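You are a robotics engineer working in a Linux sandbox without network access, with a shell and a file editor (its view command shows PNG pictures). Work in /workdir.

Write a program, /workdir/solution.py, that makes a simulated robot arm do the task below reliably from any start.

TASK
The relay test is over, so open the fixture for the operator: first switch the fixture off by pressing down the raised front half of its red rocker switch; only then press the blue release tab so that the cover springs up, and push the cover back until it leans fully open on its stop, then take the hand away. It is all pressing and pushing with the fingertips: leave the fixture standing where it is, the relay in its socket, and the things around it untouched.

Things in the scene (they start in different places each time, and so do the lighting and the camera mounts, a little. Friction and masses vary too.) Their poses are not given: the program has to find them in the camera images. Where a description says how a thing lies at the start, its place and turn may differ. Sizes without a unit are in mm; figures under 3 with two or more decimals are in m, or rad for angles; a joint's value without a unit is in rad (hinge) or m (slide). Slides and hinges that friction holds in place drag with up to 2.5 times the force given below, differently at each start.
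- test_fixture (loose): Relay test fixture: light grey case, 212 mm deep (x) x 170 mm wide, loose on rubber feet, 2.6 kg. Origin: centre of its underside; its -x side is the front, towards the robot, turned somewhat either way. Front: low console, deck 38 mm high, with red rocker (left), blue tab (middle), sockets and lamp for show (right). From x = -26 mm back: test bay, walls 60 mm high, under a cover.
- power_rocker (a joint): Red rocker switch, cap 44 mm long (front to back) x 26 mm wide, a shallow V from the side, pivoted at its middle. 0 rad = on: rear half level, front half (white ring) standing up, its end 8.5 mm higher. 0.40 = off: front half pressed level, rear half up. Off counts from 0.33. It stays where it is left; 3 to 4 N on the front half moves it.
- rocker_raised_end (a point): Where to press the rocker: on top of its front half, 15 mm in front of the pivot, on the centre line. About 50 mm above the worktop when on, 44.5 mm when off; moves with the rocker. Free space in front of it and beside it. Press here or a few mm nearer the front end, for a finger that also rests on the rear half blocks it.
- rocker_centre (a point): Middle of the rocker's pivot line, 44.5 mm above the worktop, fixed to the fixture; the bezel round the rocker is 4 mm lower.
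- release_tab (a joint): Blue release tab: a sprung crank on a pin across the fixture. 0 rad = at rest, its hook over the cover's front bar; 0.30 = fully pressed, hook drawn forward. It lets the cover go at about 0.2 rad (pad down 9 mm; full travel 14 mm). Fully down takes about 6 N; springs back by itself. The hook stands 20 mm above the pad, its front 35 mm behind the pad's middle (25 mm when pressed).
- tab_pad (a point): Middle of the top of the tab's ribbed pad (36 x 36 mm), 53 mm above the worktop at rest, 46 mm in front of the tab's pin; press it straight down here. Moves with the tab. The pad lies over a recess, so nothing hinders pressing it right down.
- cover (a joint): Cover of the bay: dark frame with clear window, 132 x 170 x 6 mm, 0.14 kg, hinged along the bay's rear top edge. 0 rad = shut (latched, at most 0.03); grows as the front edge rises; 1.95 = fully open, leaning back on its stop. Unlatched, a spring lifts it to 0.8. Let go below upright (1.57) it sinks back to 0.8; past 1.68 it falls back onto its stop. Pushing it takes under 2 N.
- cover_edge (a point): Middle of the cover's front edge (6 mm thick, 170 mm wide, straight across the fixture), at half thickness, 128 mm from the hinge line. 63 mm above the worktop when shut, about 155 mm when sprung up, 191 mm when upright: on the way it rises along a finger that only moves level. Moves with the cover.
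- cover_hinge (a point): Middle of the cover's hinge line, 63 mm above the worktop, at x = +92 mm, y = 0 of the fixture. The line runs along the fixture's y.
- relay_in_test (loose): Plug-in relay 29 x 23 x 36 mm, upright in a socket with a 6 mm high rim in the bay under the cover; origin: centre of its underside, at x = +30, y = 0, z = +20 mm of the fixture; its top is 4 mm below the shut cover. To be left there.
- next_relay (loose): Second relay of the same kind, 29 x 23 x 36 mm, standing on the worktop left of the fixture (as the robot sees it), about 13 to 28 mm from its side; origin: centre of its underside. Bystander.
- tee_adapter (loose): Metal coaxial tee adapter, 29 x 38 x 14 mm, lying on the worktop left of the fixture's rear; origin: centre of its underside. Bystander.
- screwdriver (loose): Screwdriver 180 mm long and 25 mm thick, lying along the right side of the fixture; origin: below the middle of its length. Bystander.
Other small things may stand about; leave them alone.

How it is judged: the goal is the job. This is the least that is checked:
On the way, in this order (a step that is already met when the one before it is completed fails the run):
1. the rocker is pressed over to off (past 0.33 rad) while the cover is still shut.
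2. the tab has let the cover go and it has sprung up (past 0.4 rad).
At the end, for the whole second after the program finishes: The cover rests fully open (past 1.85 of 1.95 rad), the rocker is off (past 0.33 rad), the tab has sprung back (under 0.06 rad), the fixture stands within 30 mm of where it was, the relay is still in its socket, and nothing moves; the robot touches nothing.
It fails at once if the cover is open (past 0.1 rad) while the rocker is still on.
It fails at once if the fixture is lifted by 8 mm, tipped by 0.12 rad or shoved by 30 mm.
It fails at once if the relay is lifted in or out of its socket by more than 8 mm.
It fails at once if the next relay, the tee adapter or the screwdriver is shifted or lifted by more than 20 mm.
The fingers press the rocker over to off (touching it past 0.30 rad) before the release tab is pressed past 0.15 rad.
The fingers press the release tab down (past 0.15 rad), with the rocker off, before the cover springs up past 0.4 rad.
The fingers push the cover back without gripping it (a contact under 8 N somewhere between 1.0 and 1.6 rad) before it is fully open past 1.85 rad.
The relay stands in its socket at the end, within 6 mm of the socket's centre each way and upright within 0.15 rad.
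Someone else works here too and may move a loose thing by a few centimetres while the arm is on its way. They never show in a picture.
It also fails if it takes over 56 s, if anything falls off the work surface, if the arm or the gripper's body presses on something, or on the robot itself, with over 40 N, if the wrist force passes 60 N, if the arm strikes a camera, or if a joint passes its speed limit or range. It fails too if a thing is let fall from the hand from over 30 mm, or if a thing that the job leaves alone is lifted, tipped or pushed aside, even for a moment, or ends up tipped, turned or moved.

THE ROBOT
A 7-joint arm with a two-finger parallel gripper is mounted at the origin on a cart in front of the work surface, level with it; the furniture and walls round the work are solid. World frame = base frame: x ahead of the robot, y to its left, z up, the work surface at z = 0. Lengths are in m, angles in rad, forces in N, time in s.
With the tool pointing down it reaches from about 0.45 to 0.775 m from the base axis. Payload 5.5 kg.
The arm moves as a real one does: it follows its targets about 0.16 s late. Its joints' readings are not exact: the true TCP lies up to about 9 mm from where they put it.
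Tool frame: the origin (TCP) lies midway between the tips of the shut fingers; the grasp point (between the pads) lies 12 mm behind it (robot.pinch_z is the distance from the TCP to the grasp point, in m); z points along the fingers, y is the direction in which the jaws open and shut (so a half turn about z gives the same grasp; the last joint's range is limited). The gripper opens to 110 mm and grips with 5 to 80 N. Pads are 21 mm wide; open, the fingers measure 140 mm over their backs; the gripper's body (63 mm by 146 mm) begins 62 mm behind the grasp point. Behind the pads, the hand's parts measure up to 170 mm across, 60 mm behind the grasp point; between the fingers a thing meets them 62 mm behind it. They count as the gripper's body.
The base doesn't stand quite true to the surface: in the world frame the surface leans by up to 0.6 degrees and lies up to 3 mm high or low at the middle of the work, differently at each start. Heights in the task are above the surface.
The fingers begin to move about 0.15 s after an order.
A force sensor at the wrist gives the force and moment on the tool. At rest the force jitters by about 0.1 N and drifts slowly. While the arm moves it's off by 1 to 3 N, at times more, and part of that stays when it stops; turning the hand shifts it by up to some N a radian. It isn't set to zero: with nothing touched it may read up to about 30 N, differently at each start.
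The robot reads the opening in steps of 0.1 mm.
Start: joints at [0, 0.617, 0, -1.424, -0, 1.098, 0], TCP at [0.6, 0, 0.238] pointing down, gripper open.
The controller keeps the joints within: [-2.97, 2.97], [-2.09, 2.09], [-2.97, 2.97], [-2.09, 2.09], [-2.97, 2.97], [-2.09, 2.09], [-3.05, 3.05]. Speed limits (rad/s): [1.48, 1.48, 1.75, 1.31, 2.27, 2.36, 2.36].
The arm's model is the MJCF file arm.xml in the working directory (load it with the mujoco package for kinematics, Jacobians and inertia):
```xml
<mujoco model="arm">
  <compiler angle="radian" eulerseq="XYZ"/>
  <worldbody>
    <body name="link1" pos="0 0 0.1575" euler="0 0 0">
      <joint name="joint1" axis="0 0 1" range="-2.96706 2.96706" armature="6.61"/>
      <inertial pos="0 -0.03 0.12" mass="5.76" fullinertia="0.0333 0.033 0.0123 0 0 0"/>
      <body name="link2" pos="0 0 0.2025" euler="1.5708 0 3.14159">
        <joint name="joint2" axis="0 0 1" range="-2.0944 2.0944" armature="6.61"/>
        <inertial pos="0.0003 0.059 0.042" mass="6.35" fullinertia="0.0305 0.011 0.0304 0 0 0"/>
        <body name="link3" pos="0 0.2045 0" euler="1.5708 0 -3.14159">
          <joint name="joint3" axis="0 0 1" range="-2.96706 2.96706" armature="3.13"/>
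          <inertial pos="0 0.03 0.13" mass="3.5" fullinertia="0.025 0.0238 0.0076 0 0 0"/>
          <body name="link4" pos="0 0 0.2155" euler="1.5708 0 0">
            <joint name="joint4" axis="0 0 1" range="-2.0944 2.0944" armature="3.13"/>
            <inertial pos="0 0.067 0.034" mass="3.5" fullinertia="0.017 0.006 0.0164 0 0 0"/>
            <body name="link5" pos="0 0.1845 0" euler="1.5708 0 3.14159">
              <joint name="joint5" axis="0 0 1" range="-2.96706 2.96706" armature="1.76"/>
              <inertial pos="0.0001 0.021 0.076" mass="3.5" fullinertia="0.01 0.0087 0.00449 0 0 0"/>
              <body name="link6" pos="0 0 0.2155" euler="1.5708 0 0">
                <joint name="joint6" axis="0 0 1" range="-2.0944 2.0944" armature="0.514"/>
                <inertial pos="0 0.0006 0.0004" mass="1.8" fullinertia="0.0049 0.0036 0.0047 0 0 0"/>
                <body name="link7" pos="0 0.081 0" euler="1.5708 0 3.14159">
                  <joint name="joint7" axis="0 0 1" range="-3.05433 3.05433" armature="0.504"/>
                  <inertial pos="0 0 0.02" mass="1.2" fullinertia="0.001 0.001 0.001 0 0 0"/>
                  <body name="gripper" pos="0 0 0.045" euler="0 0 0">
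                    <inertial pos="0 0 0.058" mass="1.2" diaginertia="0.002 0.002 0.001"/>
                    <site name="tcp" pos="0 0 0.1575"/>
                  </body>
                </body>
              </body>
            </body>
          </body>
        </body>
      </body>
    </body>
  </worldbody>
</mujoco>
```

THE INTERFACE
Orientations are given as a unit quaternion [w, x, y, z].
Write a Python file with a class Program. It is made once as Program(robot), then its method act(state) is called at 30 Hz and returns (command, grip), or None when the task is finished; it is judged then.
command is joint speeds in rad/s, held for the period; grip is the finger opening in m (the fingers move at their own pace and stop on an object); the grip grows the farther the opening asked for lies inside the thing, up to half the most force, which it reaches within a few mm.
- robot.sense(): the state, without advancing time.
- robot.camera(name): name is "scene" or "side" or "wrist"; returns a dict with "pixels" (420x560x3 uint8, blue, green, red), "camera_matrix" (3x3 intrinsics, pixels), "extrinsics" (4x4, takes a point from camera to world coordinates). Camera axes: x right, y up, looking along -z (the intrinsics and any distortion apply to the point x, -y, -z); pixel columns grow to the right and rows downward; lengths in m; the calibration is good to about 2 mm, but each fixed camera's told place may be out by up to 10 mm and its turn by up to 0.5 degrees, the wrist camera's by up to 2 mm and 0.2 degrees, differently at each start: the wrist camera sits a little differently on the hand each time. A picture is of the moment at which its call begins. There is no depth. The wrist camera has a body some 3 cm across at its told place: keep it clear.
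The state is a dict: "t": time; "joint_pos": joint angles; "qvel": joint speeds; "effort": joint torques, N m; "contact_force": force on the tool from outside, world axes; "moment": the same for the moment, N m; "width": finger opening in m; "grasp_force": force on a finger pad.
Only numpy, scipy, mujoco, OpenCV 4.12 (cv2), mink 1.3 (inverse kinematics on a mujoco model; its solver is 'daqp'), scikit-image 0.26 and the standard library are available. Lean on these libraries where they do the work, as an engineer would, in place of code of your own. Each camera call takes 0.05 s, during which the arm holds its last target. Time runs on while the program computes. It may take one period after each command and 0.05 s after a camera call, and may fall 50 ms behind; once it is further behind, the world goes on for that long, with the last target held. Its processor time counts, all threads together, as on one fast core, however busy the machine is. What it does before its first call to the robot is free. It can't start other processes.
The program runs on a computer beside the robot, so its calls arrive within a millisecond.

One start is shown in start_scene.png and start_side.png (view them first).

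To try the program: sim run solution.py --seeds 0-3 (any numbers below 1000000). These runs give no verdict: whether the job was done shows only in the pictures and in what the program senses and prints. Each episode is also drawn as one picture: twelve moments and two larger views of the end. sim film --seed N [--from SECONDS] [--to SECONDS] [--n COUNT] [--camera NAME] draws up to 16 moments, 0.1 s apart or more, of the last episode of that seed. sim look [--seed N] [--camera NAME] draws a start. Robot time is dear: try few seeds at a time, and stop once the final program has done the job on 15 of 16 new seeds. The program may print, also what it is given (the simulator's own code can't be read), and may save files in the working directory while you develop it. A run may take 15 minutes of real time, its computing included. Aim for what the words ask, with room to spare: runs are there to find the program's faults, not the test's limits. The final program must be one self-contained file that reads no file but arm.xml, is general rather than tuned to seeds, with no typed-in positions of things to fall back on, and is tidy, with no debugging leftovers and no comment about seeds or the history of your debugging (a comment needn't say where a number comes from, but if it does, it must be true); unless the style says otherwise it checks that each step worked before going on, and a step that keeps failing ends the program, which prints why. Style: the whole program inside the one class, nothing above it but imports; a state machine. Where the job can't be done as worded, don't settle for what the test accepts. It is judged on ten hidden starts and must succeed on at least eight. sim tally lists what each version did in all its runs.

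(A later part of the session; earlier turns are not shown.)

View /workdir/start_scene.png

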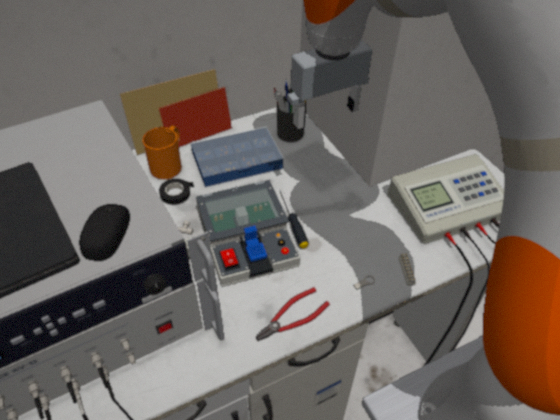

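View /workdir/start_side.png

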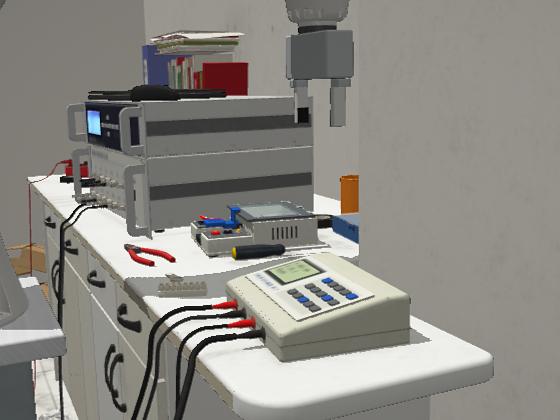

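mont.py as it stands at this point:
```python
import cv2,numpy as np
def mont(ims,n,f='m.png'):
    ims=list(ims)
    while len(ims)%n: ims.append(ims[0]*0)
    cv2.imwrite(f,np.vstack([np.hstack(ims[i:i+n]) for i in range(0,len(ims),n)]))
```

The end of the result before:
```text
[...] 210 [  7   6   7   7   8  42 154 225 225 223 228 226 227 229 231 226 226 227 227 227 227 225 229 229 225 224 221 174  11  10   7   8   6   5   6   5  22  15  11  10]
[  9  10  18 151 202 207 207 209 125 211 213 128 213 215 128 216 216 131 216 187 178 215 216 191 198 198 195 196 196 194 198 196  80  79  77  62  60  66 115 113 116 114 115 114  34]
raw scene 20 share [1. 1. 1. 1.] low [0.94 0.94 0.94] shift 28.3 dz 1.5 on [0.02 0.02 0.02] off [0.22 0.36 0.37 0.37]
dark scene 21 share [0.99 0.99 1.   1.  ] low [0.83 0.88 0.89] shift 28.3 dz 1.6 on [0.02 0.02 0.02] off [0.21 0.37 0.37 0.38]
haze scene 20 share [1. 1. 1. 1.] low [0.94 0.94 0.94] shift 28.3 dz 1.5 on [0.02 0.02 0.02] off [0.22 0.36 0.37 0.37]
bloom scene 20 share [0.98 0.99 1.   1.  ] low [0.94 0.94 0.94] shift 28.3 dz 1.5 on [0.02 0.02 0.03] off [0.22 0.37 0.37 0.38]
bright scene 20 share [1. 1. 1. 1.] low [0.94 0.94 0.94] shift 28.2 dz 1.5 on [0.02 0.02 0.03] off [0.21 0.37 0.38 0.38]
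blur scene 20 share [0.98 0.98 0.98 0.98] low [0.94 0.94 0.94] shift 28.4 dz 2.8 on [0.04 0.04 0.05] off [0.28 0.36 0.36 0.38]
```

```bash
cd /workdir; awk 'length>100' solution.py; sim run solution.py --seeds 5007; sim run solution.py --seeds 7001-7008
```

```text
seed 5007: ran (35.09 s, 0.09 s of it while the program computed)
  peaks (forces smoothed over 0.04 s; joint_speed as a share of its limit): {'wrist_N': 9.78, 'joint_speed': 0.7}
  printed:
    4.5 s: rocker at -0.01 rad
    11.2 s: pressed to +0.2 mm of the expected stop, with 8 N
    13.6 s: rocker at 0.40 rad
    20.8 s: pressed to +0.1 mm of the expected stop, with 9 N
    24.1 s: cover at 0.78 rad
    31.7 s: cover at 1.92 rad
    33.8 s: done: fixture off, cover open, hand away
seed 5007 drawn, picture: /workdir/pics/film_24_5007.png
1 run
seed 7001: ran (34.72 s, 0.12 s of it while the program computed)
  peaks (forces smoothed over 0.04 s; joint_speed as a share of its limit): {'wrist_N': 8.87, 'joint_speed': 0.7}
  printed:
    4.3 s: rocker at 0.02 rad
    10.8 s: pressed to +0.6 mm of the expected stop, with 8 N
    13.1 s: rocker at 0.39 rad
    20.5 s: pressed to -0.2 mm of the expected stop, with 8 N
    23.8 s: cover at 0.79 rad
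    31.3 s: cover at 1.93 rad
    33.4 s: done: fixture off, cover open, hand away
seed 7002: ran (34.99 s, 0.09 s of it while the program computed)
  peaks (forces smoothed over 0.04 s; joint_speed as a share of its limit): {'wrist_N': 9.0, 'joint_speed': 0.7}
  printed:
    4.6 s: rocker at 0.01 rad
    11.2 s: pressed to +0.5 mm of the expected stop, with 8 N
    13.6 s: rocker at 0.38 rad
    20.7 s: pressed to +0.2 mm of the expected stop, with 8 N
    24.0 s: cover at 0.79 rad
    31.6 s: cover at 1.96 rad
    33.7 s: done: fixture off, cover open, hand away
seed 7003: ran (35.68 s, 0.15 s of it while the program computed)
  peaks (forces smoothed over 0.04 s; joint_speed as a share of its limit): {'wrist_N': 9.82, 'joint_speed': 0.7}
  printed:
    4.4 s: rocker at 0.02 rad
    11.4 s: pressed to -0.2 mm of the expected stop, with 9 N
    13.8 s: rocker at 0.38 rad
    21.3 s: pressed to -0.4 mm of the expected stop, with 9 N
    24.6 s: cover at 0.78 rad
    32.2 s: cover at 1.93 rad
    34.4 s: done: fixture off, cover open, hand away
seed 7004: ran (36.82 s, 0.12 s of it while the program computed)
  peaks (forces smoothed over 0.04 s; joint_speed as a share of its limit): {'wrist_N': 10.66, 'joint_speed': 0.7}
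  printed:
    4.7 s: rocker at 0.01 rad
    12.4 s: pressed to -1.2 mm of the expected stop, with 10 N
    14.8 s: rocker at 0.42 rad
    22.5 s: pressed to -0.8 mm of the expected stop, with 9 N
    25.8 s: cover at 0.79 rad
    33.4 s: cover at 1.93 rad
    35.5 s: done: fixture off, cover open, hand away
seed 7005: ran (36.58 s, 0.12 s of it while the program computed)
  peaks (forces smoothed over 0.04 s; joint_speed as a share of its limit): {'wrist_N': 9.16, 'joint_speed': 0.7}
  printed:
    4.4 s: rocker at 0.02 rad
    11.7 s: pressed to -0.5 mm of the expected stop, with 8 N
    14.1 s: rocker at 0.40 rad
    22.2 s: pressed to -1.3 mm of the expected stop, with 8 N
    25.5 s: cover at 0.78 rad
    33.2 s: cover at 1.95 rad
    35.3 s: done: fixture off, cover open, hand away
seed 7006: ran (36.84 s, 0.17 s of it while the program computed)
  peaks (forces smoothed over 0.04 s; joint_speed as a share of its limit): {'wrist_N': 9.22, 'joint_speed': 0.7}
  printed:
    4.5 s: rocker at -0.02 rad
    11.9 s: pressed to -0.8 mm of the expected stop, with 9 N
    14.3 s: rocker at 0.40 rad
    22.4 s: pressed to -1.3 mm of the expected stop, with 8 N
    25.8 s: cover at 0.78 rad
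    33.4 s: cover at 1.95 rad
    35.5 s: done: fixture off, cover open, hand away
seed 7007: ran (33.76 s, 0.09 s of it while the program computed)
  peaks (forces smoothed over 0.04 s; joint_speed as a share of its limit): {'wrist_N': 9.46, 'joint_speed': 0.7}
  printed:
    4.6 s: rocker at 0.03 rad
    10.8 s: pressed to +1.2 mm of the expected stop, with 8 N
    13.1 s: rocker at 0.38 rad
    19.5 s: pressed to +1.2 mm of the expected stop, with 9 N
    22.8 s: cover at 0.79 rad
    30.3 s: cover at 1.98 rad
    32.5 s: done: fixture off, cover open, hand away
seed 7008: ran (36.13 s, 0.1 s of it while the program computed)
  peaks (forces smoothed over 0.04 s; joint_speed as a share of its limit): {'wrist_N': 8.97, 'joint_speed': 0.69}
  printed:
    4.4 s: rocker at 0.02 rad
    11.6 s: pressed to -0.5 mm of the expected stop, with 9 N
    13.9 s: rocker at 0.39 rad
    21.8 s: pressed to -0.9 mm of the expected stop, with 8 N
    25.1 s: cover at 0.78 rad
    32.7 s: cover at 1.93 rad
    34.8 s: done: fixture off, cover open, hand away
seed 7001 drawn, picture: /workdir/pics/film_32_7001.png
seed 7002 drawn, picture: /workdir/pics/film_32_7002.png
seed 7003 drawn, picture: /workdir/pics/film_32_7003.png
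seed 7004 drawn, picture: /workdir/pics/film_32_7004.png
seed 7005 drawn, picture: /workdir/pics/film_32_7005.png
seed 7006 drawn, picture: /workdir/pics/film_32_7006.png
seed 7007 drawn, picture: /workdir/pics/film_32_7007.png
seed 7008 drawn, picture: /workdir/pics/film_32_7008.png
8 run
```

```bash
cd /workdir; sim run solution.py --seeds 7009-7016 | grep -v drawn; sim tally; python3 - <<'E'
import cv2,glob
from mont import *
ims=[]
for s in range(7001,7017):
    im=cv2.imread(glob.glob(f'pics/film_*_{s}.png')[0])[675:]
    ims.append(cv2.putText(cv2.resize(im,None,fx=.8,fy=.8,interpolation=cv2.INTER_AREA),str(s),(5,40),0,.8,(0,255,255),2))
mont(ims[:8],2);mont(ims[8:],2,'m2.png')
E
```

View /workdir/m.png

View /workdir/m2.png

```text
seed 7009: ran (37.17 s, 0.13 s of it while the program computed)
  peaks (forces smoothed over 0.04 s; joint_speed as a share of its limit): {'wrist_N': 12.59, 'joint_speed': 0.7}
  printed:
    4.3 s: rocker at -0.02 rad
    12.2 s: pressed to -1.4 mm of the expected stop, with 12 N
    14.5 s: rocker at 0.39 rad
    22.9 s: pressed to -1.6 mm of the expected stop, with 9 N
    26.2 s: cover at 0.79 rad
    33.8 s: cover at 1.91 rad
    35.9 s: done: fixture off, cover open, hand away
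seed 7010: ran (35.24 s, 0.11 s of it while the program computed)
  peaks (forces smoothed over 0.04 s; joint_speed as a share of its limit): {'wrist_N': 9.35, 'joint_speed': 0.7}
  printed:
    4.4 s: rocker at 0.02 rad
    11.4 s: pressed to -0.2 mm of the expected stop, with 9 N
    13.8 s: rocker at 0.40 rad
    21.0 s: pressed to +0.2 mm of the expected stop, with 9 N
    24.3 s: cover at 0.79 rad
    31.8 s: cover at 1.93 rad
    33.9 s: done: fixture off, cover open, hand away
seed 7011: ran (36.75 s, 0.08 s of it while the program computed)
  peaks (forces smoothed over 0.04 s; joint_speed as a share of its limit): {'wrist_N': 9.38, 'joint_speed': 0.7}
  printed:
    4.6 s: rocker at 0.02 rad
    11.8 s: pressed to -0.6 mm of the expected stop, with 9 N
    14.2 s: rocker at 0.39 rad
    22.4 s: pressed to -1.4 mm of the expected stop, with 9 N
    25.8 s: cover at 0.78 rad
    33.3 s: cover at 1.92 rad
    35.5 s: done: fixture off, cover open, hand away
seed 7012: ran (37.55 s, 0.12 s of it while the program computed)
  peaks (forces smoothed over 0.04 s; joint_speed as a share of its limit): {'wrist_N': 9.5, 'joint_speed': 0.69}
  printed:
    4.4 s: rocker at 0.02 rad
    12.1 s: pressed to -1.3 mm of the expected stop, with 8 N
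    14.5 s: rocker at 0.39 rad
    23.2 s: pressed to -2.2 mm of the expected stop, with 8 N
    26.5 s: cover at 0.78 rad
    34.1 s: cover at 1.91 rad
    36.2 s: done: fixture off, cover open, hand away
seed 7013: ran (36.22 s, 0.15 s of it while the program computed)
  peaks (forces smoothed over 0.04 s; joint_speed as a share of its limit): {'wrist_N': 9.89, 'joint_speed': 0.7}
  printed:
    4.5 s: rocker at 0.01 rad
    11.7 s: pressed to -0.5 mm of the expected stop, with 9 N
    14.1 s: rocker at 0.41 rad
    21.9 s: pressed to -0.8 mm of the expected stop, with 8 N
    25.2 s: cover at 0.78 rad
    32.8 s: cover at 1.93 rad
    34.9 s: done: fixture off, cover open, hand away
seed 7014: ran (36.12 s, 0.15 s of it while the program computed)
  peaks (forces smoothed over 0.04 s; joint_speed as a share of its limit): {'wrist_N': 9.65, 'joint_speed': 0.7}
  printed:
    4.6 s: rocker at -0.01 rad
    11.9 s: pressed to -0.6 mm of the expected stop, with 9 N
    14.3 s: rocker at 0.40 rad
    21.8 s: pressed to -0.3 mm of the expected stop, with 8 N
    25.1 s: cover at 0.78 rad
    32.6 s: cover at 1.95 rad
    34.8 s: done: fixture off, cover open, hand away
seed 7015: ran (37.36 s, 0.19 s of it while the program computed)
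  peaks (forces smoothed over 0.04 s; joint_speed as a share of its limit): {'wrist_N': 8.8, 'joint_speed': 0.7}
  printed:
    4.6 s: rocker at -0.00 rad
    12.5 s: pressed to -1.4 mm of the expected stop, with 8 N
    14.8 s: rocker at 0.40 rad
    23.0 s: pressed to -1.3 mm of the expected stop, with 8 N
    26.3 s: cover at 0.78 rad
    33.9 s: cover at 1.92 rad
    36.1 s: done: fixture off, cover open, hand away
seed 7016: ran (34.86 s, 0.09 s of it while the program computed)
  peaks (forces smoothed over 0.04 s; joint_speed as a share of its limit): {'wrist_N': 9.21, 'joint_speed': 0.7}
  printed:
    4.6 s: rocker at 0.02 rad
    11.0 s: pressed to +0.8 mm of the expected stop, with 9 N
    13.3 s: rocker at 0.38 rad
    20.6 s: pressed to +0.0 mm of the expected stop, with 8 N
    23.9 s: cover at 0.78 rad
    31.4 s: cover at 1.92 rad
    33.6 s: done: fixture off, cover open, hand away
8 run
version 1, explore.py: 1 runs, on seeds 0; peak wrist force 1 N, highest fall 0 mm, largest shift of a thing to be left alone 0 mm
version 2, dev.py: 1 runs, on seeds 0; peak wrist force 35 N, highest fall 0 mm, largest shift of a thing to be left alone 0 mm
version 3, dev.py: 3 runs, on seeds 105,117,125; peak wrist force 11 N, highest fall 0 mm, largest shift of a thing to be left alone 0 mm
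version 4, dev.py: 6 runs, on seeds 1-3,128,131,133; peak wrist force 11 N, highest fall 0 mm, largest shift of a thing to be left alone 0 mm
version 5, fault0.py: 1 runs, on seeds 111; peak wrist force 10 N, highest fall 0 mm, largest shift of a thing to be left alone 0 mm
version 6, fault1.py: 1 runs, on seeds 121; peak wrist force 11 N, highest fall 0 mm, largest shift of a thing to be left alone 0 mm
version 7, fault2.py: 1 runs, on seeds 131; peak wrist force 9 N, highest fall 0 mm, largest shift of a thing to be left alone 0 mm
version 8, solution.py: 8 runs, on seeds 5001-5008; peak wrist force 11 N, highest fall 0 mm, largest shift of a thing to be left alone 0 mm
version 9, dev.py: 1 runs, on seeds 5007; peak wrist force 1 N, highest fall 0 mm, largest shift of a thing to be left alone 0 mm
version 10, solution.py as it stands: 17 runs, on seeds 5007,7001-7016; peak wrist force 13 N, highest fall 0 mm, largest shift of a thing to be left alone 0 mm
```

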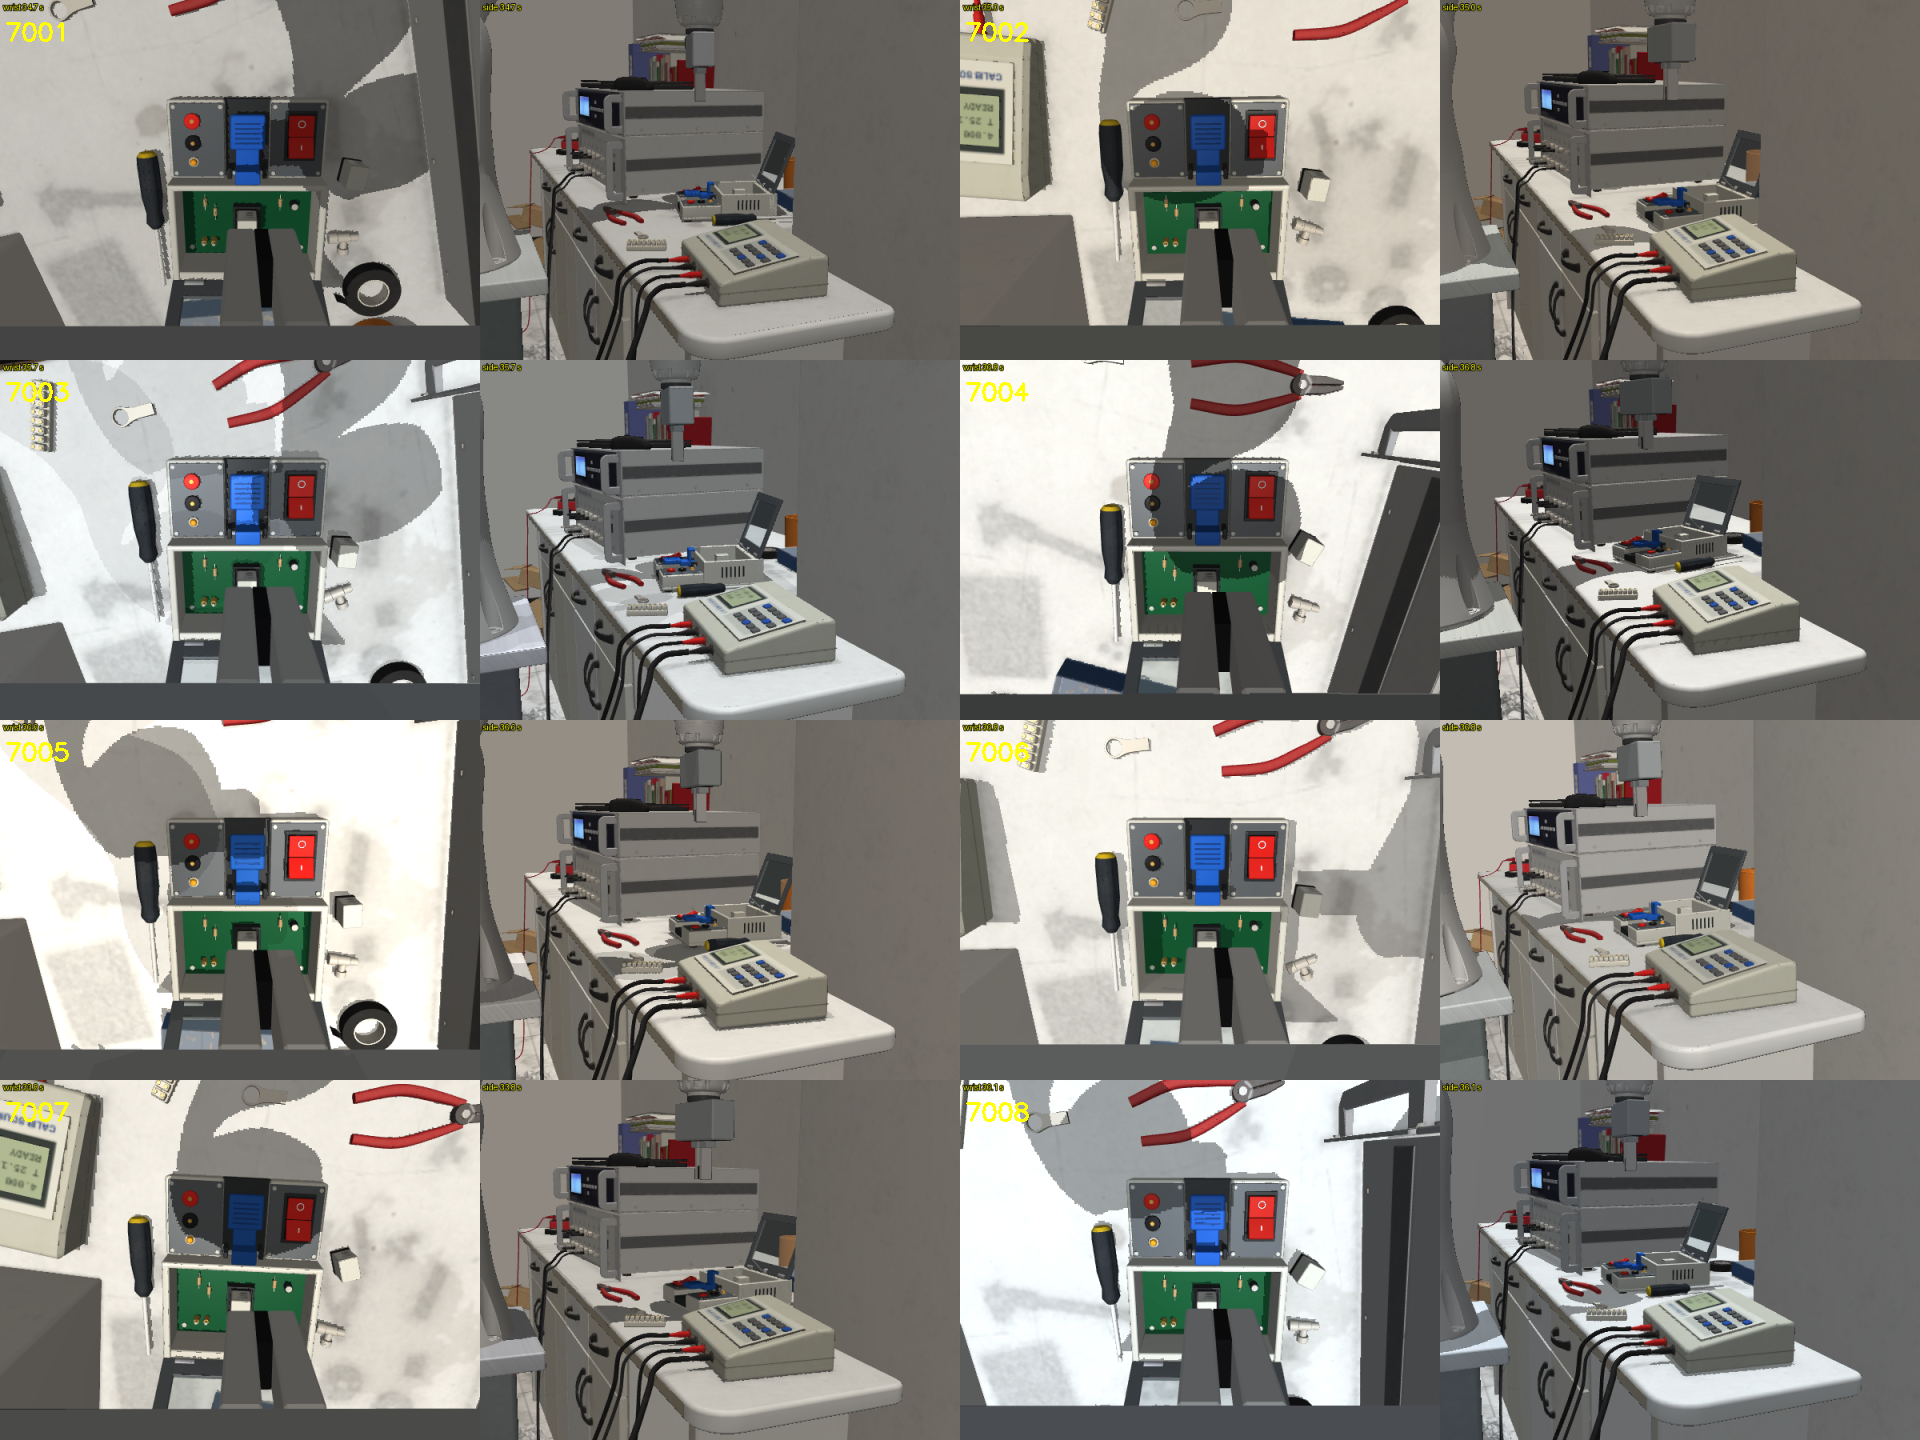

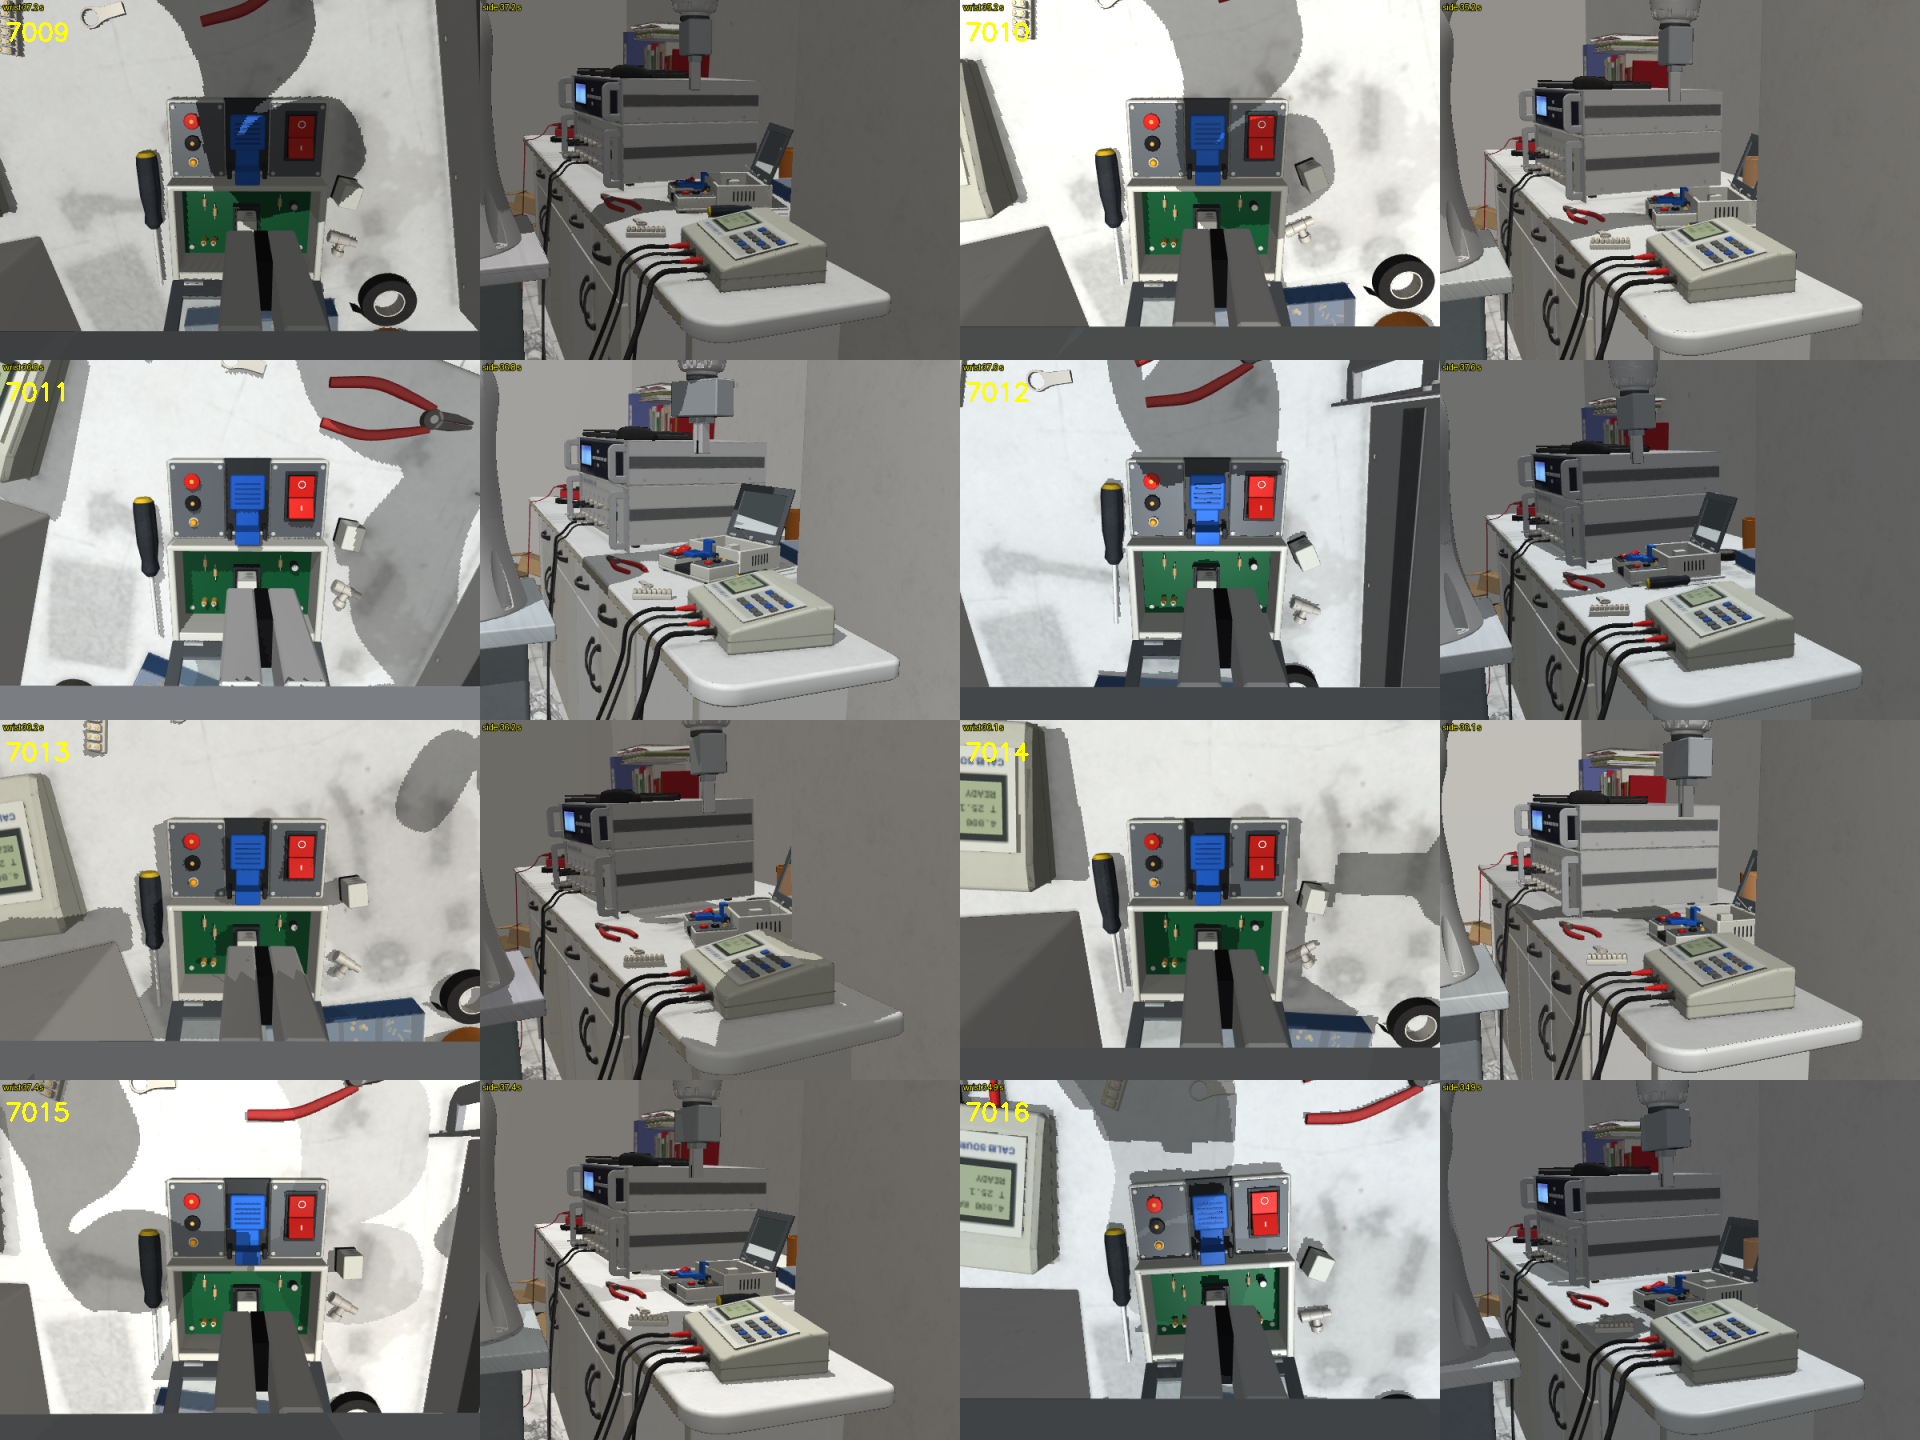

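```bash
cd /workdir; rm -rf d old looks __pycache__ cal.py cov.py dev.py devtail.py env.py explore.py fault*.py m.png m2.png mont.py show.py t?.py t3.out tri.py z.py; ls; head -24 solution.py; grep -nE "open\(|seed|pickle|print" solution.py; sim tally | tail -1
```

```text
arm.xml
pics
solution.py
start_scene.png
start_side.png
import itertools

import cv2
import mink
import mujoco
import numpy as np
from scipy.ndimage import map_coordinates
from scipy.optimize import least_squares
from scipy.spatial.transform import Rotation, Slerp


class Program:
    """Switches the relay test fixture off, releases its cover and pushes the cover open.

    A state machine: each state is a generator that yields joint speeds and returns the next
    state. After each action a looking state checks the result and chooses what comes next:

        find_fixture > wide_look > check_console > press_rocker > check_console > press_tab
        > check_sprung > push_cover > check_open > withdraw

    The fingers stay shut, and the hand is turned half round so that the wrist camera is on the
    robot's side, away from the swinging cover. All aiming is done with the wrist camera, which
    shares the fingers' joint reading errors. A fixture pose is (x, y, z, yaw). Units: m, rad, N, s.
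    """
136:        print(f"{self.sensed['t']:.1f} s: {message}")
212:    def check_open(self):
version 10, solution.py as it stands: 17 runs, on seeds 5007,7001-7016; peak wrist force 13 N, highest fall 0 mm, largest shift of a thing to be left alone 0 mm
```

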